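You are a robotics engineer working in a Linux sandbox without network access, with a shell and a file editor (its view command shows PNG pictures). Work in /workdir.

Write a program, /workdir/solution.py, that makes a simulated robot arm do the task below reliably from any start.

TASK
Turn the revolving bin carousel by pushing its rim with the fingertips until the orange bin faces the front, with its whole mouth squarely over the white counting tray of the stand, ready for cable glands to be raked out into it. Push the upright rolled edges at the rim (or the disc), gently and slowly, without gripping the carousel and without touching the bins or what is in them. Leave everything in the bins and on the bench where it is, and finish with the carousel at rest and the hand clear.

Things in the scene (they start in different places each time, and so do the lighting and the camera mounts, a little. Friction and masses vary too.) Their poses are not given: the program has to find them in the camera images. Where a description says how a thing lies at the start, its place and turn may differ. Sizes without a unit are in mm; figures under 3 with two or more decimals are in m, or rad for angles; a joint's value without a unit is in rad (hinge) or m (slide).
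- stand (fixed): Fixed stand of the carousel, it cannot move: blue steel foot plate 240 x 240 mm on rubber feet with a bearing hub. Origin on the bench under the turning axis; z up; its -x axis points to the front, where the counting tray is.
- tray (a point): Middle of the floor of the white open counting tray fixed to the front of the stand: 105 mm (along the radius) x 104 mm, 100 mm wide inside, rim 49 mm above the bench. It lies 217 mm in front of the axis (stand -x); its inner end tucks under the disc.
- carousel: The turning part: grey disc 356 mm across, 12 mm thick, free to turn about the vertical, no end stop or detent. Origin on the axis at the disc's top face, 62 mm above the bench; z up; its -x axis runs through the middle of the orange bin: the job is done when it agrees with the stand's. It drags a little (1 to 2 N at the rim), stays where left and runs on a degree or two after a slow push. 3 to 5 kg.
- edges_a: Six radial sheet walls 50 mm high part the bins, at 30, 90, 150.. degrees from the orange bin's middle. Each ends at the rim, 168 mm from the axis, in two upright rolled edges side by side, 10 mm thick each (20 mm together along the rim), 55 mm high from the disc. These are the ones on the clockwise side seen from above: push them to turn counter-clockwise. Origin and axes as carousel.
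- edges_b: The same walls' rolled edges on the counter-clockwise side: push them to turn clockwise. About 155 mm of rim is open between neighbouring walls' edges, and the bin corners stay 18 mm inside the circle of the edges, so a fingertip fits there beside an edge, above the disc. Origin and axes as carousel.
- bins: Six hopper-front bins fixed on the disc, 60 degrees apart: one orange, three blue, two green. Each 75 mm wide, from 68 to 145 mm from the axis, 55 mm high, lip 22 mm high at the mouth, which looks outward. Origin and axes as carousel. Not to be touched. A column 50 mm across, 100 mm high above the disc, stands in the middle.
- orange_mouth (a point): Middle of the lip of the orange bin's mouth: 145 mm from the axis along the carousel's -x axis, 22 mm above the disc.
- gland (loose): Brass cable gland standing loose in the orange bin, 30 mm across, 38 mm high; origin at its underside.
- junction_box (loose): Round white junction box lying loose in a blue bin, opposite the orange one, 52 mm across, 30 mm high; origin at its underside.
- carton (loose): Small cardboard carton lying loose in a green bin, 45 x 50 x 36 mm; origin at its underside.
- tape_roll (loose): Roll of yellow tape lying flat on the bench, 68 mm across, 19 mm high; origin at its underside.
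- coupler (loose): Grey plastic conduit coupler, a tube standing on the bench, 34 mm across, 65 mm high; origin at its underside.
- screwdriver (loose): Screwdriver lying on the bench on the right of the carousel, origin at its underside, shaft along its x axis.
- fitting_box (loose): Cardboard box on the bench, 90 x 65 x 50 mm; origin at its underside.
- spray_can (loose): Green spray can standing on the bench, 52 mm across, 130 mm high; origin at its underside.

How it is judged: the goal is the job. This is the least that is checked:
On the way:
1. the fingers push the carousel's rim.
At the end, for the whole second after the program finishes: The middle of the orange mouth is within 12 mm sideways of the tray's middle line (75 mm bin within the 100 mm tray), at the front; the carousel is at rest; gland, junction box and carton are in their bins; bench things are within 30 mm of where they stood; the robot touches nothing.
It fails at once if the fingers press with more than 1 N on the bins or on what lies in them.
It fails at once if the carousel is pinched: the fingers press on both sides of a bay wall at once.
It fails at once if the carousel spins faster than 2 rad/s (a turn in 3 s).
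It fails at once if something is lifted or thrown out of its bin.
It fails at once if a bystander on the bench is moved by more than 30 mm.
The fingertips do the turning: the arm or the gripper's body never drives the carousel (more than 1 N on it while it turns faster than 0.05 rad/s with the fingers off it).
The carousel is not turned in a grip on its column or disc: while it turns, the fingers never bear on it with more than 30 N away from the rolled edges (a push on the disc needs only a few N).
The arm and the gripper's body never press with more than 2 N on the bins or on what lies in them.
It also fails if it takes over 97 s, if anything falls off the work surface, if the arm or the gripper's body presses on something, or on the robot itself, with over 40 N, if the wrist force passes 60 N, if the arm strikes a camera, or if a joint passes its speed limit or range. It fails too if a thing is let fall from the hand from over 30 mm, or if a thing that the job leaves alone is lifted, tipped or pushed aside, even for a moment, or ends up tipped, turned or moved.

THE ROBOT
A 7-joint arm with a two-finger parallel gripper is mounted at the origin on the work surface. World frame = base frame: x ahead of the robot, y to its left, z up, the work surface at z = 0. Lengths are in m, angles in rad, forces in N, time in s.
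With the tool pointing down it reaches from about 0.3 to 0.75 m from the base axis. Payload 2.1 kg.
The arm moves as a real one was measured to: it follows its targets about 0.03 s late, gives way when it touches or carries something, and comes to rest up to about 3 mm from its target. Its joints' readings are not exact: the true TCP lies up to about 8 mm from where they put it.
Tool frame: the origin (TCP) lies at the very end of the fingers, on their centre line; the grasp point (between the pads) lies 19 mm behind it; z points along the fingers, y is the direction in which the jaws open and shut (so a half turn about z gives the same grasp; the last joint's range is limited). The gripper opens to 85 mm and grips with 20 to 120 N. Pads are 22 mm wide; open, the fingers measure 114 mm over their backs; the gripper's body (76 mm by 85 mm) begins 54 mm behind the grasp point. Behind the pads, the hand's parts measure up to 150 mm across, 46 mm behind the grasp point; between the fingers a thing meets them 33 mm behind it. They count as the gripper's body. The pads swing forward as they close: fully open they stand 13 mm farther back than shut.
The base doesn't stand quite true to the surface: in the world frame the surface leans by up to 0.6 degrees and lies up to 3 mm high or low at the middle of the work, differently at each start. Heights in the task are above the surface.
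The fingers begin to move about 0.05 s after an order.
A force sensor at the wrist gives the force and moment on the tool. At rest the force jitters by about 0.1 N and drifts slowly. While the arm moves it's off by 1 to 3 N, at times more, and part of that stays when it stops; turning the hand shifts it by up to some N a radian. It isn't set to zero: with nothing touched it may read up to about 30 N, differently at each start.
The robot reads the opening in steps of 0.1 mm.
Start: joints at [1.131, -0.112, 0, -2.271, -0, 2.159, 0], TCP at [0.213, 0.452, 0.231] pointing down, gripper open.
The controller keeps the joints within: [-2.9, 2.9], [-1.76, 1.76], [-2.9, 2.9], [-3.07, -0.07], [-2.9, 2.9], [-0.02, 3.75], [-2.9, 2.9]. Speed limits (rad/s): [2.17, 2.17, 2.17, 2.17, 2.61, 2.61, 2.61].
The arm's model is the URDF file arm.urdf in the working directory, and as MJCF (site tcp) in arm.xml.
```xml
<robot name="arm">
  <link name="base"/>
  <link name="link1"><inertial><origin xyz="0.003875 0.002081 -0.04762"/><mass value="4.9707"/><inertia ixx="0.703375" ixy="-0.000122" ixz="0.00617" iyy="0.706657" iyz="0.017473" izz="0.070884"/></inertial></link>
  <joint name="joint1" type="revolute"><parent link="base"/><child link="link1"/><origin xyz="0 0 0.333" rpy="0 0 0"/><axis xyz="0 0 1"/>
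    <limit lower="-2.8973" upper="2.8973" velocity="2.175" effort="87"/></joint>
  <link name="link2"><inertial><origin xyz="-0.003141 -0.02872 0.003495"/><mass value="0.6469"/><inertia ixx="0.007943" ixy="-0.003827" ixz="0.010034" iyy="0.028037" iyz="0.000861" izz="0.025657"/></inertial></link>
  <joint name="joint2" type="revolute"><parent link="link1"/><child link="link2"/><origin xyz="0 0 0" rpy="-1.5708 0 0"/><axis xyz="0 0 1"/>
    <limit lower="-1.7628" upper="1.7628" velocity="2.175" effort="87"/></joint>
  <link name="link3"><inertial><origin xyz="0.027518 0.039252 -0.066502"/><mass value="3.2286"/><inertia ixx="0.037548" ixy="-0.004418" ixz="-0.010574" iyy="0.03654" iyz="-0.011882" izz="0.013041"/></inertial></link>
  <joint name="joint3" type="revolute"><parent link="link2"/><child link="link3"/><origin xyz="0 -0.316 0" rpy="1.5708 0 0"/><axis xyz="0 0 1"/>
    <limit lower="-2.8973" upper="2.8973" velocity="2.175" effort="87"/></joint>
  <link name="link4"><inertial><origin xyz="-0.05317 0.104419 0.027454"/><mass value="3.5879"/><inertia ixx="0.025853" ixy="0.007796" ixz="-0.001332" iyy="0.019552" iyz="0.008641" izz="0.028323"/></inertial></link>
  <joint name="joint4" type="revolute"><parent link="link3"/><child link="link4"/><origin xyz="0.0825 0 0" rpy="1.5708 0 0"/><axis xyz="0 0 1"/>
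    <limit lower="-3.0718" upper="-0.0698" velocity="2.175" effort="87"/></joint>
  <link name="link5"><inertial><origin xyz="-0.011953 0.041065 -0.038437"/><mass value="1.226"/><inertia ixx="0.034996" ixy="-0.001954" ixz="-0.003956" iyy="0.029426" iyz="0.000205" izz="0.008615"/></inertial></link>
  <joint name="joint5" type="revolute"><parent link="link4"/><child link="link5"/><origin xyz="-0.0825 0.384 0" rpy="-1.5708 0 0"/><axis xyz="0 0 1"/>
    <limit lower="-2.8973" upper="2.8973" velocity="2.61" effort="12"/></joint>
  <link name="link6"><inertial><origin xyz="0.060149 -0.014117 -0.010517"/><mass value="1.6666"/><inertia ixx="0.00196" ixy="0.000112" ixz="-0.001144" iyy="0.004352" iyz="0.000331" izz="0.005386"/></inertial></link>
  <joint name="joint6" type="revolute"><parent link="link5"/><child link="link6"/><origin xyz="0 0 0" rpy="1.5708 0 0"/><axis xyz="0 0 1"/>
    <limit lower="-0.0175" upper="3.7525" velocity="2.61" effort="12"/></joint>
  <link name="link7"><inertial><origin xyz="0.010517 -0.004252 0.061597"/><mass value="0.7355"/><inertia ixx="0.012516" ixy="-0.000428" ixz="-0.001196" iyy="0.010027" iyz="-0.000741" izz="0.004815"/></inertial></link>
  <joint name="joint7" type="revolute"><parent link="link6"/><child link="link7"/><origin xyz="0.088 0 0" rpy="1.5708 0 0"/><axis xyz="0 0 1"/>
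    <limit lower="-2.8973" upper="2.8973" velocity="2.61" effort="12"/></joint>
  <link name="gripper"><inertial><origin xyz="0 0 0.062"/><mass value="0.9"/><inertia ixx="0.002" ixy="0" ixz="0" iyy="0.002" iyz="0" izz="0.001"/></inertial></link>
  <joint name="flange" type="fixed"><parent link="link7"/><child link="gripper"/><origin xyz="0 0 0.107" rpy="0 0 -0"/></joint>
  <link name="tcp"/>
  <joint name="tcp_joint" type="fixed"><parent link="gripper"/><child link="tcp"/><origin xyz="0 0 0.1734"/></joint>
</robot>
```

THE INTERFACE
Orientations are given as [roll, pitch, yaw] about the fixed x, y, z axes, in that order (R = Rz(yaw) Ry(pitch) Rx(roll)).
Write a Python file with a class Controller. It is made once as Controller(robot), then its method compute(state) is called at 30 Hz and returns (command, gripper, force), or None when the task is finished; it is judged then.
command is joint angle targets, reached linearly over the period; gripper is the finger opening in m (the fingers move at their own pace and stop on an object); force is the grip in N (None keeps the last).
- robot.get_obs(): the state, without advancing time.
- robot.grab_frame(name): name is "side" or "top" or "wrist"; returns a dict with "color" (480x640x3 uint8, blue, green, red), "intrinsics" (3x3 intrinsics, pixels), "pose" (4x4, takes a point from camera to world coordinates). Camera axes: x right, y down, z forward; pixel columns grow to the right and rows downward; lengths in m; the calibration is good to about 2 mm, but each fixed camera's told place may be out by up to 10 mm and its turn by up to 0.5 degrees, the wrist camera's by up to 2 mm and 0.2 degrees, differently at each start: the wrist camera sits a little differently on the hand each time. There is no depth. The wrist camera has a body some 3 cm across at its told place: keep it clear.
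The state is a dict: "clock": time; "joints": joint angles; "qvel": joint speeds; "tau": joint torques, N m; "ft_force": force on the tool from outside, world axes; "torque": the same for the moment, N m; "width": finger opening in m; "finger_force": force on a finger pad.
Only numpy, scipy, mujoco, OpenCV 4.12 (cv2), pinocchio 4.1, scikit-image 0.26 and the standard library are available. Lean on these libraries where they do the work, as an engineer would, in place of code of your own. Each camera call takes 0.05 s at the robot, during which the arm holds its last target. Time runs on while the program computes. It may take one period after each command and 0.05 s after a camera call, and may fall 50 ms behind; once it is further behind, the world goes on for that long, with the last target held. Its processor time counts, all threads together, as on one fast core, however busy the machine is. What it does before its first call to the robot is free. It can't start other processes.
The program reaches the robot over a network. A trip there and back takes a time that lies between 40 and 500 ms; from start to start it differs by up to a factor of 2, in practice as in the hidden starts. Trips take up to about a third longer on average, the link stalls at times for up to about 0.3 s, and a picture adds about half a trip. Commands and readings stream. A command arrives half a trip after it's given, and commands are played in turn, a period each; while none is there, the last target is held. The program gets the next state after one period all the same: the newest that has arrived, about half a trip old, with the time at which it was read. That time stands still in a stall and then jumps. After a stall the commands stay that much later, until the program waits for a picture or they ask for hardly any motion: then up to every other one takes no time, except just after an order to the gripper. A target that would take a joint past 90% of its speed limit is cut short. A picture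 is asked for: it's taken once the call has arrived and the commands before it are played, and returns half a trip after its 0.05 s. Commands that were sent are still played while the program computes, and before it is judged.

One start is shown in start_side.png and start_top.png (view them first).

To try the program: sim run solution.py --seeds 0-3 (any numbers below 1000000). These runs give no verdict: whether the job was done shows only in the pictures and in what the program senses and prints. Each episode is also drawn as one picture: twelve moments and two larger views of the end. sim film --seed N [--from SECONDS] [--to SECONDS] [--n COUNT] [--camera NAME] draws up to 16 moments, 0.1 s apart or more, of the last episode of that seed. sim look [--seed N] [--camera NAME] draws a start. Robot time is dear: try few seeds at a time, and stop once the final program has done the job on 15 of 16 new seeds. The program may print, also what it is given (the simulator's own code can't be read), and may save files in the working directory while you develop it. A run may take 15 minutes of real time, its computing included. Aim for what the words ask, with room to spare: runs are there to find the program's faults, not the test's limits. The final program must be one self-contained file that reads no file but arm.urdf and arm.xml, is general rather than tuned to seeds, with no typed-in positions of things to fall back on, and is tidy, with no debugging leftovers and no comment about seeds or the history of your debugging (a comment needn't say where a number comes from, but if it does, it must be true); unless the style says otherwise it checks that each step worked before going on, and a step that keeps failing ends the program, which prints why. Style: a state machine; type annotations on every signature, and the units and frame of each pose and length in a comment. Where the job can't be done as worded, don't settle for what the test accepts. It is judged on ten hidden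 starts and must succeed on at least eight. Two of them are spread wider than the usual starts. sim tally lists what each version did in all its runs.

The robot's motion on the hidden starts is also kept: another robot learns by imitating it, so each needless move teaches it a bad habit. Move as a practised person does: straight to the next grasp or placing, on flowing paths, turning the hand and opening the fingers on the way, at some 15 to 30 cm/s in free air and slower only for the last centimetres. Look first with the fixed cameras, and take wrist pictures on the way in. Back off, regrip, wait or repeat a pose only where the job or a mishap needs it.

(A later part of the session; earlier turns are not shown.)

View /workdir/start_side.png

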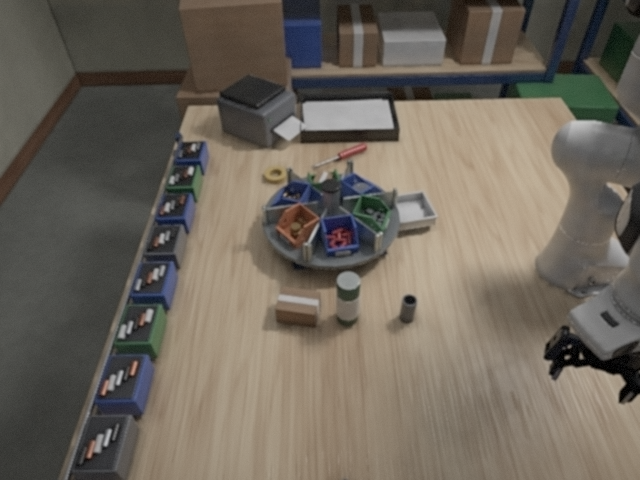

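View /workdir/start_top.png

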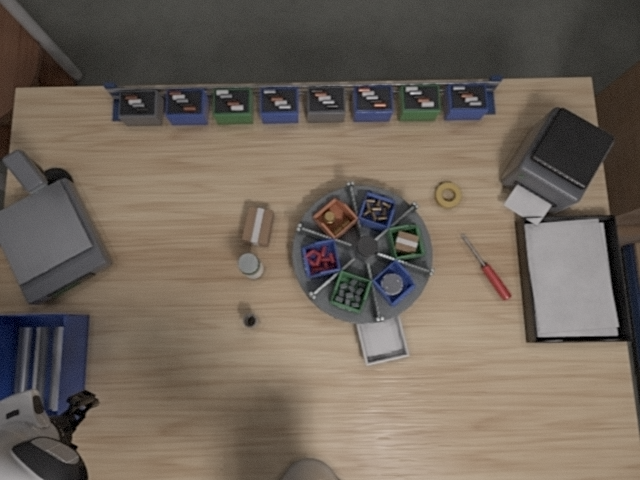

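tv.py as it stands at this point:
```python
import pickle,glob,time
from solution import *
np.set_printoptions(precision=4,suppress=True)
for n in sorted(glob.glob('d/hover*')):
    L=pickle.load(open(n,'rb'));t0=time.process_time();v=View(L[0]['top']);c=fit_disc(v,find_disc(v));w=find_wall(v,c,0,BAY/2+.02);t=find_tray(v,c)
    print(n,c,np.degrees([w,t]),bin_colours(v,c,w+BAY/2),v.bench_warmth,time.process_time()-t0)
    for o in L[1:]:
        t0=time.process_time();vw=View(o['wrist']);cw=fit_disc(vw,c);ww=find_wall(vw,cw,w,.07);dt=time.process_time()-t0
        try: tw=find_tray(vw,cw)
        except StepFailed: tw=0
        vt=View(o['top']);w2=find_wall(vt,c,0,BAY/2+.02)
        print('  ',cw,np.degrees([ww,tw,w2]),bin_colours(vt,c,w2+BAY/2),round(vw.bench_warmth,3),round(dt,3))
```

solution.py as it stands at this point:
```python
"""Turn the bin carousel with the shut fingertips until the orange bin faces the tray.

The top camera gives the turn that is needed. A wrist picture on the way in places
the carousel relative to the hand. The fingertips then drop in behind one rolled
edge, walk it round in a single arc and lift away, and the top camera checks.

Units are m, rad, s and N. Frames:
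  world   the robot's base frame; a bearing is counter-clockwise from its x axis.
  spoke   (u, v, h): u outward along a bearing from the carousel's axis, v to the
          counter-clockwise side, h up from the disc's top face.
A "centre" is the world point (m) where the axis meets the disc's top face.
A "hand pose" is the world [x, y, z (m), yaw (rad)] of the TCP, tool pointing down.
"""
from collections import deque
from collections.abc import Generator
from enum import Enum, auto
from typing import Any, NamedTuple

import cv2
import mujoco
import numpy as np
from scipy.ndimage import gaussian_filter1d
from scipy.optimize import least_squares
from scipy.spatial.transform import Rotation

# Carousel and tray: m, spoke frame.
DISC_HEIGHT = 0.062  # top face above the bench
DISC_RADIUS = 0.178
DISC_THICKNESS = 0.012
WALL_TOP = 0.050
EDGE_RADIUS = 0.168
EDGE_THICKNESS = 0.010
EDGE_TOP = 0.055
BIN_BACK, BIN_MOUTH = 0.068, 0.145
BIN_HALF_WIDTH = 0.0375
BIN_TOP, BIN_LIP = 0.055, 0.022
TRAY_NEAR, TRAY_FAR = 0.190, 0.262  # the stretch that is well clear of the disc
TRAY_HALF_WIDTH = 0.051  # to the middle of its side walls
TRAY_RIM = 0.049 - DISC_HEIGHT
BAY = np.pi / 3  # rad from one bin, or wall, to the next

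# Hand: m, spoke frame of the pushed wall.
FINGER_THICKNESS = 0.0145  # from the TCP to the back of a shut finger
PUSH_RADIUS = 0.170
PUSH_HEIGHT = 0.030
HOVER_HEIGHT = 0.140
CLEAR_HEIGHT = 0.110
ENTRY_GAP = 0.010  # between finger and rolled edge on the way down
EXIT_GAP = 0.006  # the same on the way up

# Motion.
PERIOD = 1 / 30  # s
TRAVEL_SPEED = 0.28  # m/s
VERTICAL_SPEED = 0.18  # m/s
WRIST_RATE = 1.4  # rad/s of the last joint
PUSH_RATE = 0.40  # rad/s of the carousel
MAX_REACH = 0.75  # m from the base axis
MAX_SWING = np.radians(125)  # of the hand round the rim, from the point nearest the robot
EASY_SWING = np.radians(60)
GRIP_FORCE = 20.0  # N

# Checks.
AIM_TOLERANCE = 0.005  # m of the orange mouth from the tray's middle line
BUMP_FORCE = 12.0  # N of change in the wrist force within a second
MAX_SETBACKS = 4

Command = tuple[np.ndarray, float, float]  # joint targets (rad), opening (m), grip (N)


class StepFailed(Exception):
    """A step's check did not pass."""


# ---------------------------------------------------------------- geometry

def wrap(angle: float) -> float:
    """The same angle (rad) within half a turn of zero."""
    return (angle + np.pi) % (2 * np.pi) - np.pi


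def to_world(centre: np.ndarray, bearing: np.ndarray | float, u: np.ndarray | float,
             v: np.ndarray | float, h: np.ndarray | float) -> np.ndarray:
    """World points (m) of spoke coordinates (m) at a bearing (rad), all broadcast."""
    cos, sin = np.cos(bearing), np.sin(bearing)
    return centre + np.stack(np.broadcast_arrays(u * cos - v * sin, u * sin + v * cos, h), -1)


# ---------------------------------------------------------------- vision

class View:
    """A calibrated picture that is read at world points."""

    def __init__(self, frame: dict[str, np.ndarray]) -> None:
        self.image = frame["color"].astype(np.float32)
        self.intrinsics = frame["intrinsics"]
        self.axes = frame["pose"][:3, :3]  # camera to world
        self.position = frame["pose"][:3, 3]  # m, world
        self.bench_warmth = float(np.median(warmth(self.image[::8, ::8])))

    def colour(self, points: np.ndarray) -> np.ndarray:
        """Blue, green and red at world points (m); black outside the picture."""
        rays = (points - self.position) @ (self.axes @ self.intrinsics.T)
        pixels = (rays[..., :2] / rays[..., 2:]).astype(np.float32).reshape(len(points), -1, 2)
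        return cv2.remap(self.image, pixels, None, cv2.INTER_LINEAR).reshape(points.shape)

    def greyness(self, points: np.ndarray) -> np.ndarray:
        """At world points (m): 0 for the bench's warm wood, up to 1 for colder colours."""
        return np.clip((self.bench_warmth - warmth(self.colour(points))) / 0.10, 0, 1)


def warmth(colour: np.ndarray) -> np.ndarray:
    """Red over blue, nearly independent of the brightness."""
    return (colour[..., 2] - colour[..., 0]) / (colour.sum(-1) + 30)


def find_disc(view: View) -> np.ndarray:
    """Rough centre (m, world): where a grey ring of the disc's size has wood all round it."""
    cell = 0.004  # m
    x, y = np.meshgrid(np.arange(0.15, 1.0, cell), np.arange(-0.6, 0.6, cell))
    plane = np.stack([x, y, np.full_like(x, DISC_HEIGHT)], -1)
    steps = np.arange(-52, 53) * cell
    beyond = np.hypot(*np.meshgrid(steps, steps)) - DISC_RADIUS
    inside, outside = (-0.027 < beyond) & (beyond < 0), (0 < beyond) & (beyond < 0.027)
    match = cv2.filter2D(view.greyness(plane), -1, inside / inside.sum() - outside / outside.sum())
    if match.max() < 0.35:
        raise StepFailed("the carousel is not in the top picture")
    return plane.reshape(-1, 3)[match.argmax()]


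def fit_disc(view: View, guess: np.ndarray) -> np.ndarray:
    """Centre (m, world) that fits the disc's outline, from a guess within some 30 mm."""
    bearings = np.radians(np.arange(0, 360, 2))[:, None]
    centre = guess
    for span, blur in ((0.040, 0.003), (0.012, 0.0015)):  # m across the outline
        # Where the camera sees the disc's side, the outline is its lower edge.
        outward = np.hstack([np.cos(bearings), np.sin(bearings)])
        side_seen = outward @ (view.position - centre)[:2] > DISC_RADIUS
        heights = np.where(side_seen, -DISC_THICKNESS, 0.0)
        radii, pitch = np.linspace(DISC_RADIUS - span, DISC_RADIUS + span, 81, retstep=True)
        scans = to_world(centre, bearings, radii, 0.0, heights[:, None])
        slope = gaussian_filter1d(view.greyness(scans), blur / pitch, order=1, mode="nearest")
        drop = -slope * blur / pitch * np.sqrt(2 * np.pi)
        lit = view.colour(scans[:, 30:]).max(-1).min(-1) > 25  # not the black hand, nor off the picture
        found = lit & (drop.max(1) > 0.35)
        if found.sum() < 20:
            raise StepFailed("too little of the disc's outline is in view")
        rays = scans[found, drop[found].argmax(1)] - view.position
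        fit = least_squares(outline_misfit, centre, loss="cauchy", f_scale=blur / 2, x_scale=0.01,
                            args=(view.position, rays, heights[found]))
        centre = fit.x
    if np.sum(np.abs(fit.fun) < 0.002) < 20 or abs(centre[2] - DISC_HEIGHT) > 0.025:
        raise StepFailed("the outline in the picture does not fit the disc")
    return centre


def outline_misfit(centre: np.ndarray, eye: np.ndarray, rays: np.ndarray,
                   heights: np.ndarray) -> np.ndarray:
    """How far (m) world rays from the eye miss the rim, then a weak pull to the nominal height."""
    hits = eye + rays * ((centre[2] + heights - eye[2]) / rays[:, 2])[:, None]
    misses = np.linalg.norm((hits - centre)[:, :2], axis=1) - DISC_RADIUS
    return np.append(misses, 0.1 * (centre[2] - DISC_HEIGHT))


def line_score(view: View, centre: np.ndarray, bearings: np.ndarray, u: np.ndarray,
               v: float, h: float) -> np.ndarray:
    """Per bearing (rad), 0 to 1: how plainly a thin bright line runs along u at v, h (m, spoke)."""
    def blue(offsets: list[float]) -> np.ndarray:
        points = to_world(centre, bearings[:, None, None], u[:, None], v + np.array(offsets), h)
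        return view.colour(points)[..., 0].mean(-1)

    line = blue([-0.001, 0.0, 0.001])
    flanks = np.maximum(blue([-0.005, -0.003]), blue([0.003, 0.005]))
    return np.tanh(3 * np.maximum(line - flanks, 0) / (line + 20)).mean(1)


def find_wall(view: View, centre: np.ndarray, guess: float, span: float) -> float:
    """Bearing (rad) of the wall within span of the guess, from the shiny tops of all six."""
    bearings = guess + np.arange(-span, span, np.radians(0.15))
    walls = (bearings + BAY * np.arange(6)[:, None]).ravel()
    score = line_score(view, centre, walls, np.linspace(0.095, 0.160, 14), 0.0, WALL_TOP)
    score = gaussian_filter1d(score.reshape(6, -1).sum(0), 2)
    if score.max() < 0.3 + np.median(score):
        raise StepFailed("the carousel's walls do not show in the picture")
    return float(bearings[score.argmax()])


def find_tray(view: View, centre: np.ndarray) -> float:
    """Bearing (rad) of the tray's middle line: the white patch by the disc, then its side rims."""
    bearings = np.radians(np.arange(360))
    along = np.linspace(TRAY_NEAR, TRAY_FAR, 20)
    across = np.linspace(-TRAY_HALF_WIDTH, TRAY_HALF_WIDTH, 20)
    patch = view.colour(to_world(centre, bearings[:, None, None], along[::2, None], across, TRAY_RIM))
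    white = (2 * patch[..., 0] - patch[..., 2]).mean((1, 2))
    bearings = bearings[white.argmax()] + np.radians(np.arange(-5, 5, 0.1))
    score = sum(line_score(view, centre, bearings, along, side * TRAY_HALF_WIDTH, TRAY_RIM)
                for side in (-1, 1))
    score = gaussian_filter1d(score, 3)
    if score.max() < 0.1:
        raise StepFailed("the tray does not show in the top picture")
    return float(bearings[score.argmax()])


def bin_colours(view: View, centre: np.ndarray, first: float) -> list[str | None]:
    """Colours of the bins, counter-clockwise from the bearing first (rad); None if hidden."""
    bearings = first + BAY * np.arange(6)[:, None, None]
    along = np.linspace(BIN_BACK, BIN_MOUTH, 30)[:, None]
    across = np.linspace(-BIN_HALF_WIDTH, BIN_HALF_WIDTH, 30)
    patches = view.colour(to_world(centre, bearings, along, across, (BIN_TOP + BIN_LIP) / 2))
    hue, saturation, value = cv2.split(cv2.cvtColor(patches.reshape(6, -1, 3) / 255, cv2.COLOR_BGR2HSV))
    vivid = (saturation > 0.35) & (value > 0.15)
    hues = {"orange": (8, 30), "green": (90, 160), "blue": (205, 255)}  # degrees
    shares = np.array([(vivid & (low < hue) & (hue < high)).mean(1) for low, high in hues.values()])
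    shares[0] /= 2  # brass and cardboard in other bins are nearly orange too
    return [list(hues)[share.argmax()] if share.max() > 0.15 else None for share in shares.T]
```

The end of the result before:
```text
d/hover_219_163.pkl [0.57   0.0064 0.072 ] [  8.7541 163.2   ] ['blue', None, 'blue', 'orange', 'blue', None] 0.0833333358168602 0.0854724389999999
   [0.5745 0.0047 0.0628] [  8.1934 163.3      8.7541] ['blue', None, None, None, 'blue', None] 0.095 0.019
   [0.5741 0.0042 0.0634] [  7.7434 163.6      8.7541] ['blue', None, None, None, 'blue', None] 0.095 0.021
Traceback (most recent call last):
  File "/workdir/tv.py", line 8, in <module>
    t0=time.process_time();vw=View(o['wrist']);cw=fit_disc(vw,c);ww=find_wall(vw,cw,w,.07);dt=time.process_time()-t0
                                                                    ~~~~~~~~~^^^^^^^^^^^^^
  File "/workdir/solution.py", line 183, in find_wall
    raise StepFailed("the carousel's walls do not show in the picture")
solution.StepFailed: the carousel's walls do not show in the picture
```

```bash
cd /workdir; sed -i 's/float(np.median(warmth(self.image\[::8, ::8\])))/float(np.percentile(warmth(self.image[::8, ::8]), 70))/' solution.py
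cat > ov.py <<'E'
from solution import *
def overlay(f,c,w,t,S=2,crop=None):
    v=View(f);im=cv2.resize(f['color'],None,fx=S,fy=S,interpolation=cv2.INTER_CUBIC)
    def px(P):
        r=(P.reshape(-1,3)-v.position)@(v.axes@v.intrinsics.T);return (r[:,:2]/r[:,2:]+.5)*S-.5
    def dots(P,col):
        for p in px(P): cv2.circle(im,(int(round(p[0])),int(round(p[1]))),1,col,-1)
    dots(to_world(c,np.radians(np.arange(0,360,3)),DISC_RADIUS,0,0),(0,0,255))
    a=np.linspace(0,6.28,12)
    for k in range(6):
        dots(to_world(c,w+k*BAY,np.linspace(.06,.16,10),0,WALL_TOP),(0,0,255))
        for s in(-1,1):
            dots(to_world(c,w+k*BAY,.168+.005*np.cos(a),s*.005+.005*np.sin(a),.055),(255,0,255))
        dots(to_world(c,w+(k+.5)*BAY,.145,np.linspace(-.0375,.0375,9),.022),(0,255,255))
    for s in(-1,1): dots(to_world(c,t,np.linspace(.19,.2695,10),s*.051,TRAY_RIM),(255,0,0))
    if crop:
        p=px(c)[0];im=cv2.getRectSubPix(im,crop,(p[0],p[1]+20*S))
    return im
E
cat > tv2.py <<'E'
import pickle,glob
from ov import *
R=[]
for n in sorted(glob.glob('d/hover*'))[::2]:
    L=pickle.load(open(n,'rb'));v=View(L[0]['top']);c=fit_disc(v,find_disc(v));w=find_wall(v,c,0,BAY/2+.02);t=find_tray(v,c)
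    vw=View(L[1]['wrist']);cw=fit_disc(vw,c);ww=find_wall(vw,cw,w,.07)
    R.append(np.hstack([overlay(L[0]['top'],c,w,t,4,(700,960)),overlay(L[1]['wrist'],cw,ww,t)]))
    p=v.colour(to_world(c,w+BAY/2+BAY*np.arange(6)[:,None,None],np.linspace(.07,.11,10)[:,None],np.array([-.035,.035]),.055))
    print(np.median(cv2.cvtColor(p.reshape(6,-1,3)/255,cv2.COLOR_BGR2HSV),1))
cv2.imwrite('m.png',np.vstack(R))
E
python tv2.py
```

View /workdir/m.png

```text
[[2.2831236e+02 3.8939542e-01 3.8439029e-01]
 [1.2734969e+02 2.1727335e-01 3.6652112e-01]
 [2.3031187e+02 3.3180505e-01 3.6789215e-01]
 [1.8214815e+01 4.0455526e-01 5.2004445e-01]
 [2.3194232e+02 3.6543277e-01 3.6458331e-01]
 [1.3017917e+02 2.2969893e-01 3.5320544e-01]]
Traceback (most recent call last):
  File "/workdir/tv2.py", line 5, in <module>
    L=pickle.load(open(n,'rb'));v=View(L[0]['top']);c=fit_disc(v,find_disc(v));w=find_wall(v,c,0,BAY/2+.02);t=find_tray(v,c)
                                                      ~~~~~~~~^^^^^^^^^^^^^^^^
  File "/workdir/solution.py", line 146, in fit_disc
    raise StepFailed("too little of the disc's outline is in view")
solution.StepFailed: too little of the disc's outline is in view
```

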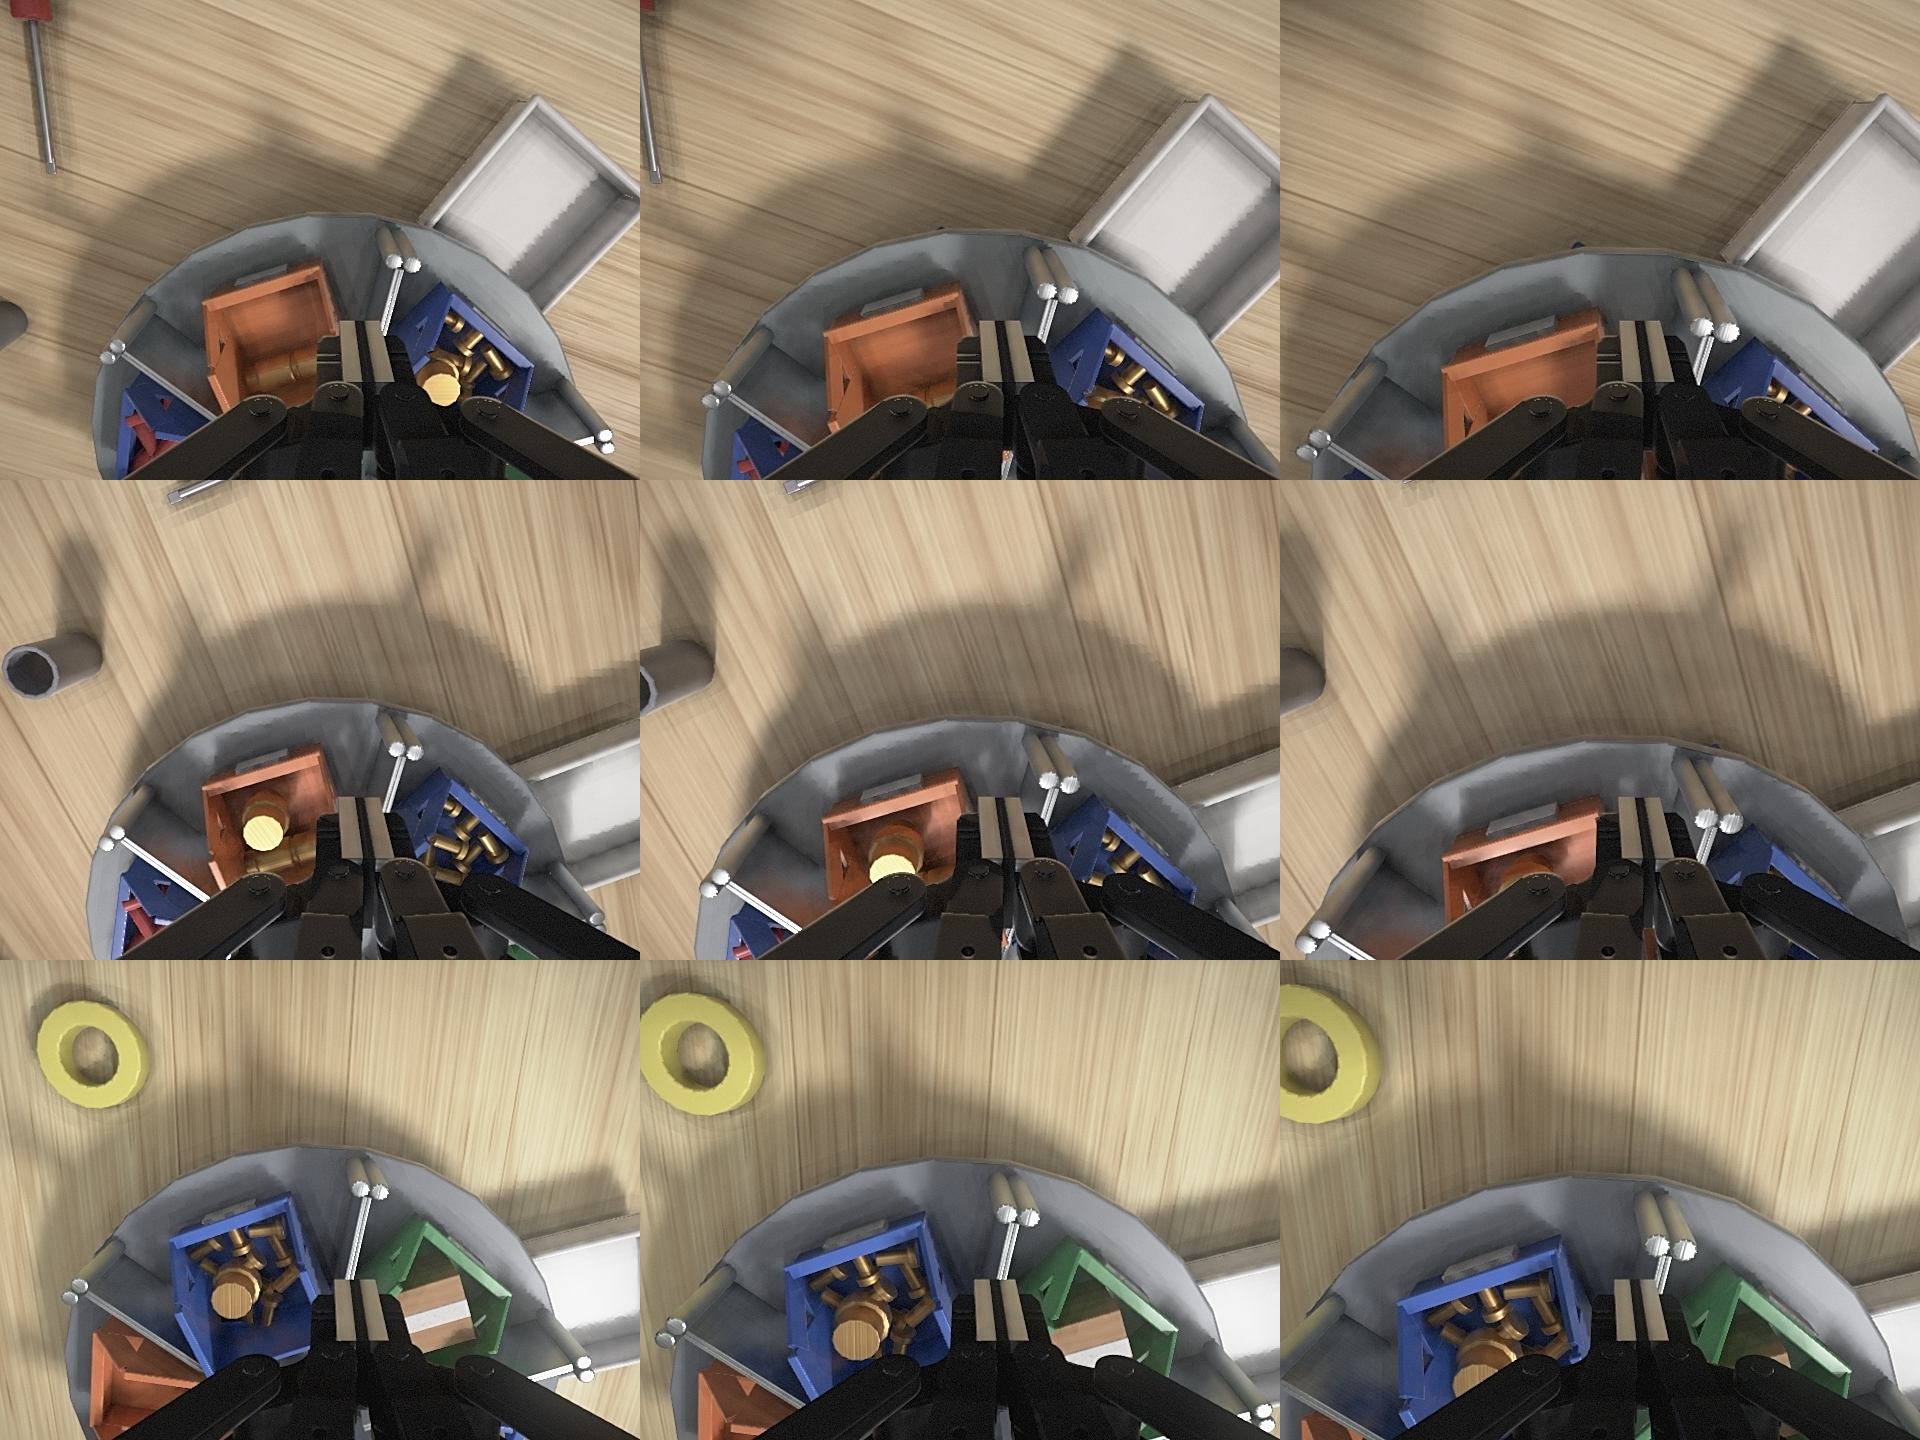

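```bash
cd /workdir; python - <<'E'
s=open('solution.py').read()
s=s.replace("""    for span, blur in ((0.040, 0.003), (0.012, 0.0015)):  # m across the outline
""","""    pixel = np.linalg.norm(view.position - guess) / view.intrinsics[0, 0]  # m on the disc
    for span, blur in ((0.040, 0.002 + 1.5 * pixel), (0.015, 2 * pixel)):  # m across the outline
""").replace("f_scale=blur / 2","f_scale=0.001").replace("drop.max(1) > 0.35","drop.max(1) > 0.3").replace("saturation > 0.35","saturation > 0.2")
s=s.replace("""        fit = least_squares(outline_misfit, centre, loss="cauchy", f_scale=0.001, x_scale=0.01,
                            args=(view.position, rays, heights[found]))
        centre = fit.x
""","""        for loss in ("soft_l1", "cauchy"):
            fit = least_squares(outline_misfit, centre, loss=loss, f_scale=0.001, x_scale=0.01,
                                ftol=1e-4, args=(view.position, rays, heights[found]))
            centre = fit.x
""")
open('solution.py','w').write(s)
E
python tv2.py
```

View /workdir/m.png

```text
[[2.2815331e+02 3.6553553e-01 3.9154410e-01]
 [1.2419317e+02 2.2978948e-01 3.3945313e-01]
 [2.3091792e+02 3.3651251e-01 3.6414677e-01]
 [1.8287830e+01 4.1313604e-01 5.0572920e-01]
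 [2.3365005e+02 3.5358340e-01 3.4298027e-01]
 [1.2919492e+02 2.3703417e-01 3.4505206e-01]]
[[231.7062       0.29968637   0.4720052 ]
 [129.53221      0.23546721   0.41939914]
 [225.46628      0.42989486   0.39153644]
 [126.54907      0.23241013   0.38195848]
 [227.12189      0.37837303   0.4148208 ]
 [ 16.716534     0.41379145   0.5487132 ]]
```

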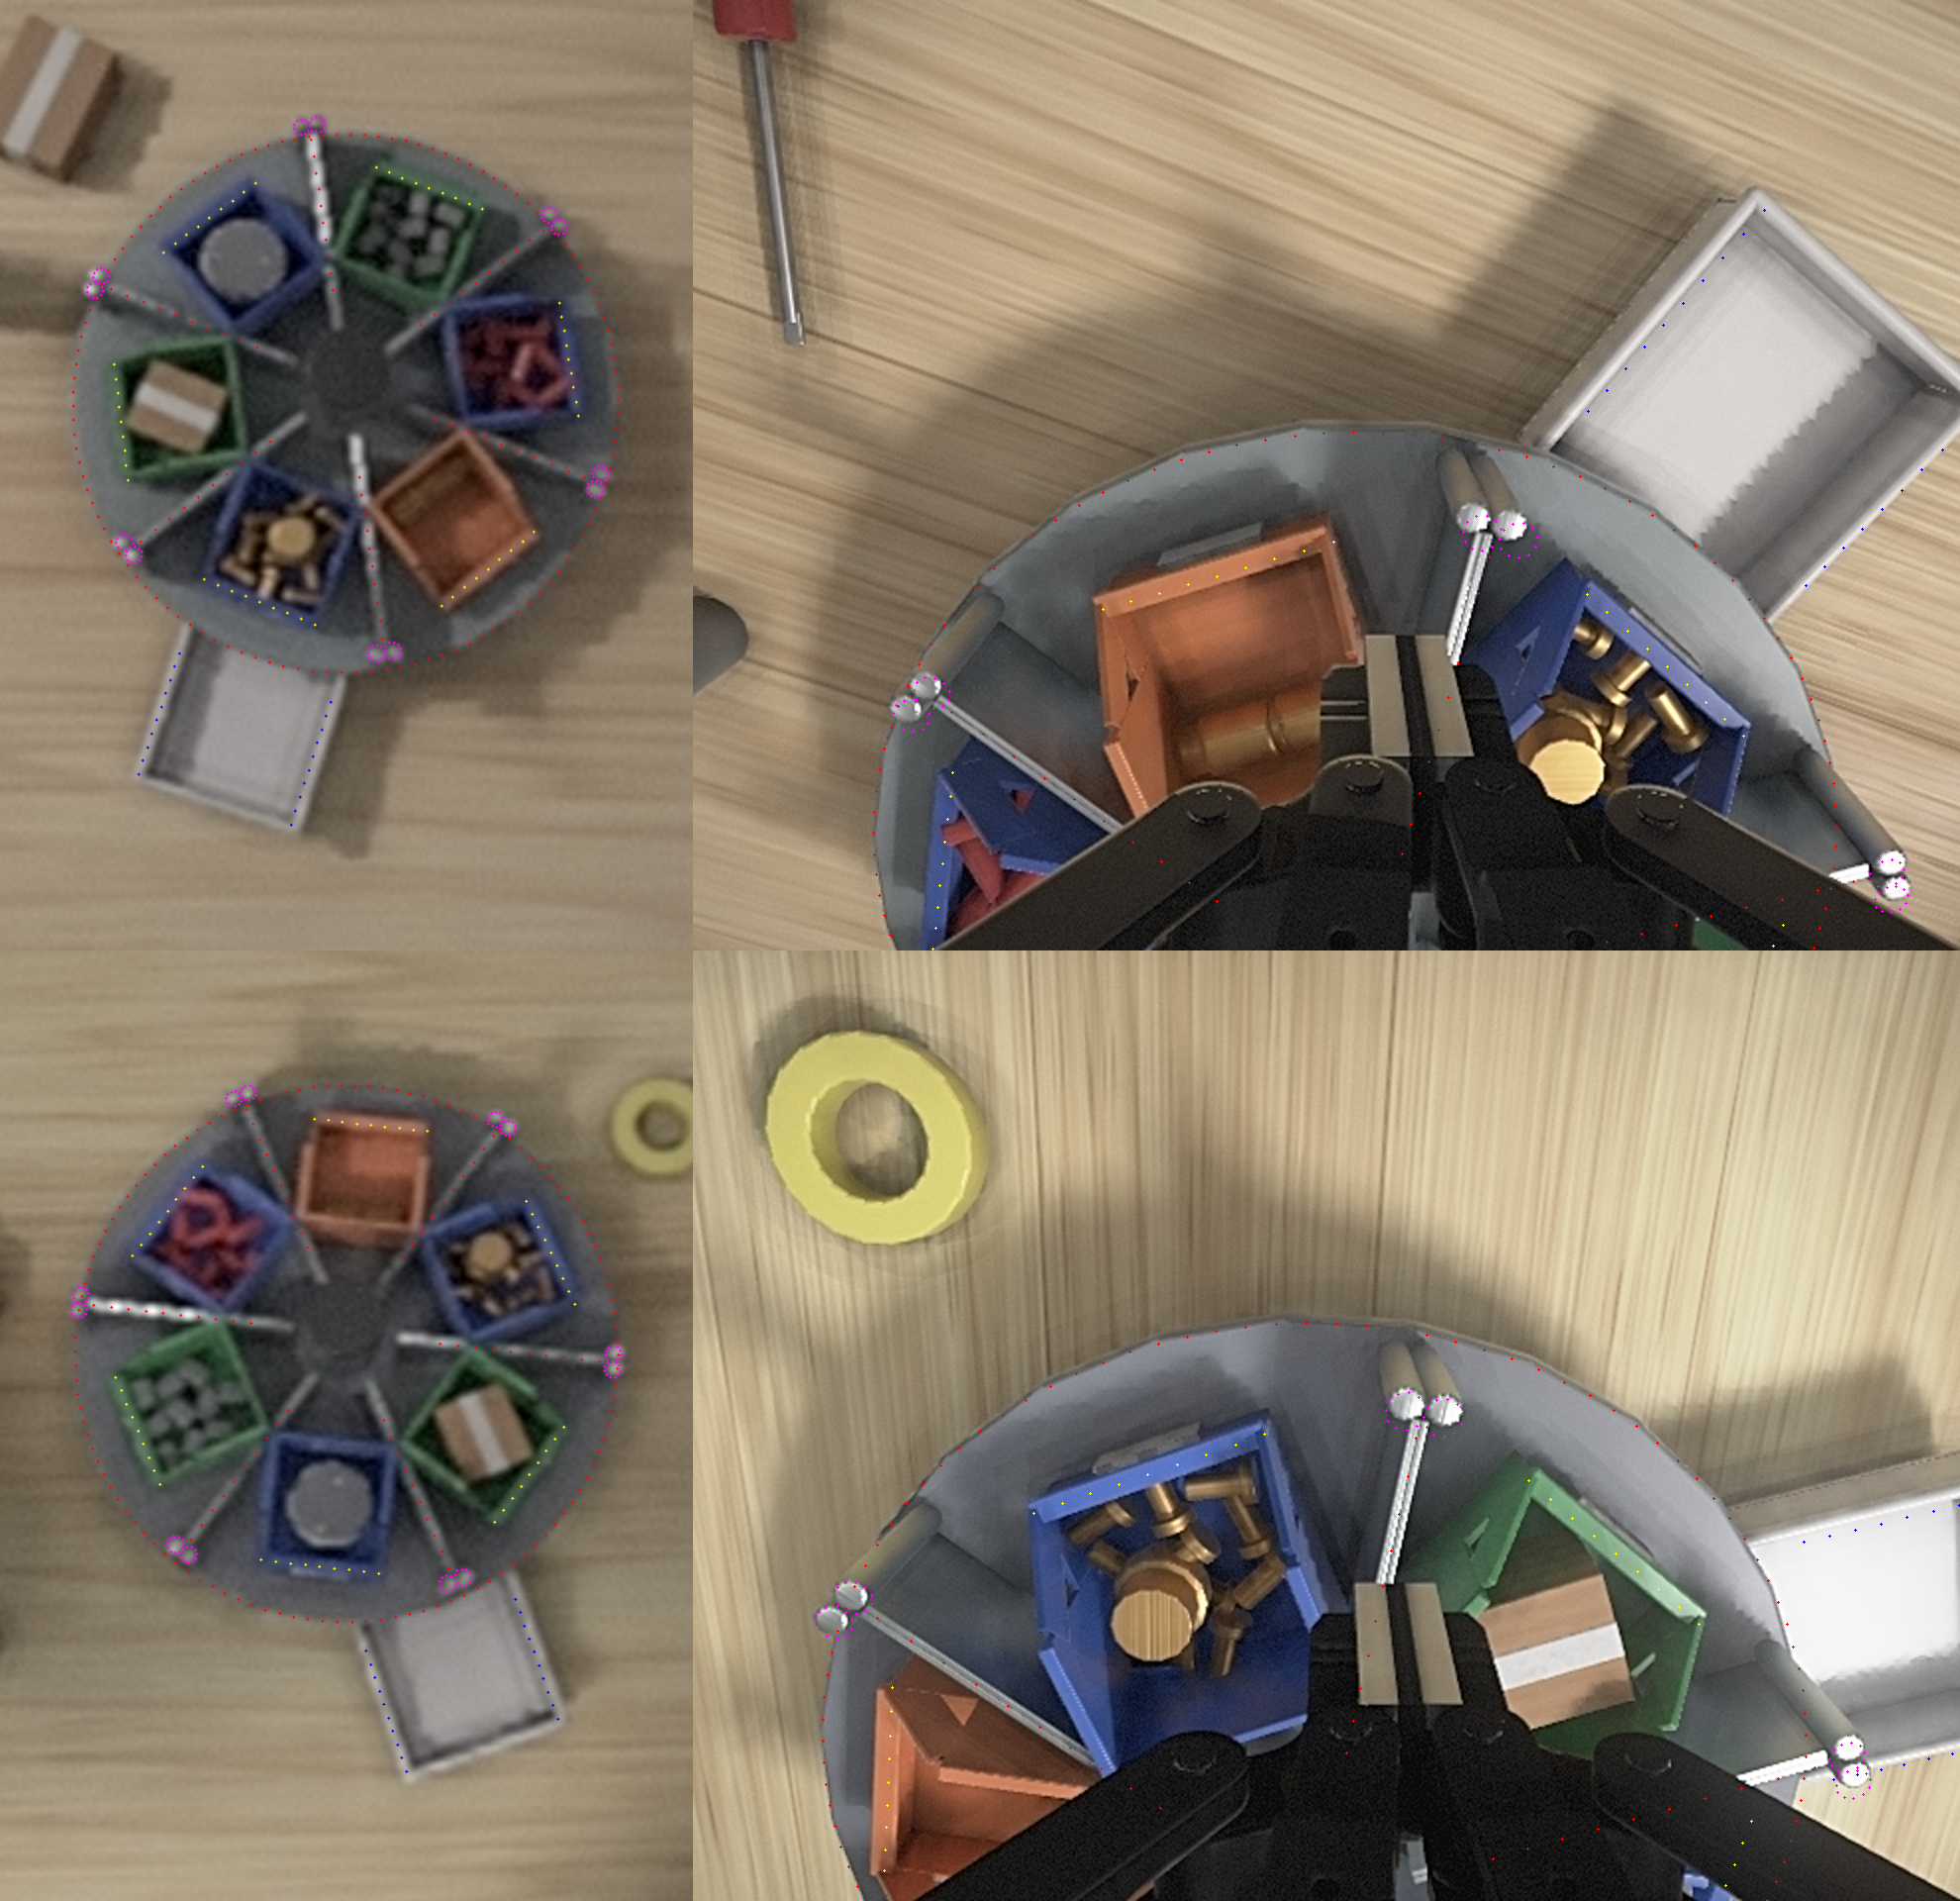

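```bash
cd /workdir; python - <<'E'
s=open('solution.py').read()
a=s.index("        # Where the camera sees the disc's side");b=s.index("        radii, pitch")
s=s[:a]+s[b:]
s=s.replace("heights[:, None])","0.0)").replace(", heights[found]))","))").replace("""rays: np.ndarray,
                   heights: np.ndarray)""","rays: np.ndarray)").replace("centre[2] + heights - eye","centre[2] - eye").replace("DISC_THICKNESS = 0.012\n","")
s=s.replace("score.max() < 0.3 + np.median","score.max() < 0.15 + np.median")
open('solution.py','w').write(s)
E
cat > tv3.py <<'E'
import pickle,glob
from solution import *
for n in sorted(glob.glob('d/hover*')):
    L=pickle.load(open(n,'rb'));v=View(L[0]['top']);c=fit_disc(v,find_disc(v));t=find_tray(v,c)
    for f in (L[0]['top'],L[1]['wrist']):
        v=View(f);c=fit_disc(v,c);vs=np.arange(.044,.062,.001)
        for s in(-1,1):
            print(n,s,v.colour(to_world(c,t,np.linspace(.19,.23,20)[:,None],s*vs,TRAY_RIM))[...,0].mean(0).astype(int))
E
python tv3.py; sed -i 's/^TRAY_HALF_WIDTH = .*/TRAY_HALF_WIDTH = 0.053  # to the middle of its side rims/' solution.py; python tv.py
```

```text
d/hover_219_163.pkl -1 [ 70  74  84  99 115 131 143 150 151 145 136 125 116 108 104 102 102 103]
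d/hover_219_163.pkl 1 [144 140 135 132 131 134 140 147 153 155 151 141 126 109  91  76  65  61]
d/hover_219_163.pkl -1 [124 124 121 117 119 126 154 178 206 216 180 150 148 147 147 148 148 147]
d/hover_219_163.pkl 1 [195 195 189 186 182 181 171 187 220 214 185 155 122 110 106 106 103 101]
d/hover_269_183.pkl -1 [ 88  86  88  97 108 121 134 144 146 147 140 130 120 111 102  98  96  96]
d/hover_269_183.pkl 1 [ 88  88  89  95 106 119 133 144 149 147 141 128 111  93  78  66  60  58]
d/hover_269_183.pkl -1 [177 172 139 114 112 111 111 111 111 112 113 110 109 107 106 107 106 106]
d/hover_269_183.pkl 1 [200 198 196 194 190 183 179 173 171 167 160 186 220 215 197 164 133 114]
d/hover_351_198.pkl -1 [ 92  92  96 106 118 130 140 145 145 141 133 124 116 109 105 104 104 105]
d/hover_351_198.pkl 1 [129 124 119 117 117 119 124 130 135 138 137 132 123 110  96  84  76  71]
d/hover_351_198.pkl -1 [160 145 127 132 159 195 222 219 198 185 185 184 181 180 178 172 175 174]
d/hover_351_198.pkl 1 [238 238 238 236 234 234 233 231 229 244 227 196 163 141 133 121 122 124]
d/hover_219_163.pkl [0.5708 0.0059 0.058 ] [  8.9041 163.1   ] ['blue', 'green', 'blue', 'orange', 'blue', 'green'] 0.0925000011920929 0.05226639600000005
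   [0.5723 0.0036 0.0618] [  8.9434 163.       8.7541] ['blue', 'green', 'blue', None, 'blue', 'green'] 0.104 0.015
   [0.5717 0.0029 0.0612] [  9.0934 162.8      8.7541] ['blue', 'green', 'blue', None, 'blue', 'green'] 0.104 0.015
   [0.5707 0.0031 0.0621] [9.0934 0.     8.9041] ['blue', 'green', 'blue', None, 'blue', 'green'] 0.104 0.014
   [0.5718 0.0029 0.0613] [  9.0934 162.8      8.7541] ['blue', 'green', 'blue', None, 'blue', 'green'] 0.104 0.014
   [0.572  0.0043 0.0608] [  9.0934 163.3      9.0541] ['blue', 'green', None, 'orange', 'blue', 'green'] 0.101 0.014
d/hover_269_183.pkl [ 0.6334 -0.077   0.0525] [ -2.0459 183.    ] ['green', 'blue', 'green', 'blue', 'orange', 'blue'] 0.09357194602489471 0.04093478900000003
   [ 0.6374 -0.0761  0.0659] [ -2.1566 185.5     -2.0459] ['green', 'blue', 'green', None, None, 'blue'] 0.098 0.015
   [ 0.6371 -0.076   0.0644] [-2.0066  0.     -2.0459] ['green', 'blue', 'green', None, None, 'blue'] 0.097 0.014
   [ 0.6364 -0.0757  0.0634] [-1.7066  0.     -1.8959] ['green', 'blue', 'green', None, None, 'blue'] 0.096 0.014
   [ 0.6371 -0.076   0.0644] [-2.0066  0.     -2.0459] ['green', 'blue', 'green', None, None, 'blue'] 0.097 0.013
   [ 0.6389 -0.0742  0.0588] [ -2.3066 182.7     -1.8959] ['green', 'blue', None, 'blue', 'orange', 'blue'] 0.095 0.014
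d/hover_351_198.pkl [0.5688 0.0007 0.0451] [ 22.4041 197.8   ] ['blue', 'green', 'blue', 'green', 'blue', 'orange'] 0.09239130467176437 0.0394950730000001
   [ 0.5857 -0.0142  0.063 ] [ 22.4434 198.2     22.1041] ['blue', 'green', 'blue', None, None, 'orange'] 0.095 0.014
   [ 0.585  -0.0145  0.0637] [22.5934  0.     22.2541] ['blue', 'green', 'blue', None, None, 'orange'] 0.095 0.014
   [ 0.5844 -0.0144  0.0616] [23.6434  0.     22.2541] ['blue', 'green', 'blue', None, None, 'orange'] 0.096 0.013
   [ 0.585  -0.0145  0.0636] [22.5934  0.     22.2541] ['blue', 'green', 'blue', None, None, 'orange'] 0.095 0.013
Traceback (most recent call last):
  File "/workdir/tv.py", line 8, in <module>
    t0=time.process_time();vw=View(o['wrist']);cw=fit_disc(vw,c);ww=find_wall(vw,cw,w,.07);dt=time.process_time()-t0
                                                                    ~~~~~~~~~^^^^^^^^^^^^^
  File "/workdir/solution.py", line 179, in find_wall
    raise StepFailed("the carousel's walls do not show in the picture")
solution.StepFailed: the carousel's walls do not show in the picture
```

```bash
cd /workdir; sed -i 's/^TRAY_HALF_WIDTH = 0.053/TRAY_HALF_WIDTH = 0.052/' solution.py; cat > tv2.py <<'E'
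import pickle,glob
from ov import *
R=[]
for n in sorted(glob.glob('d/hover*'))[1:]:
    L=pickle.load(open(n,'rb'));v=View(L[0]['top']);c=fit_disc(v,find_disc(v));w=find_wall(v,c,0,BAY/2+.02);t=find_tray(v,c)
    vw=View(L[5]['wrist']);cw=fit_disc(vw,c);print(cw)
    R.append(overlay(L[5]['wrist'],cw,w,t)[300:])
cv2.imwrite('m.png',np.vstack(R))
E
python tv2.py
```

View /workdir/m.png

```text
[ 0.63885482 -0.07416938  0.05877523]
[ 0.58182571 -0.01378802  0.06096867]
```

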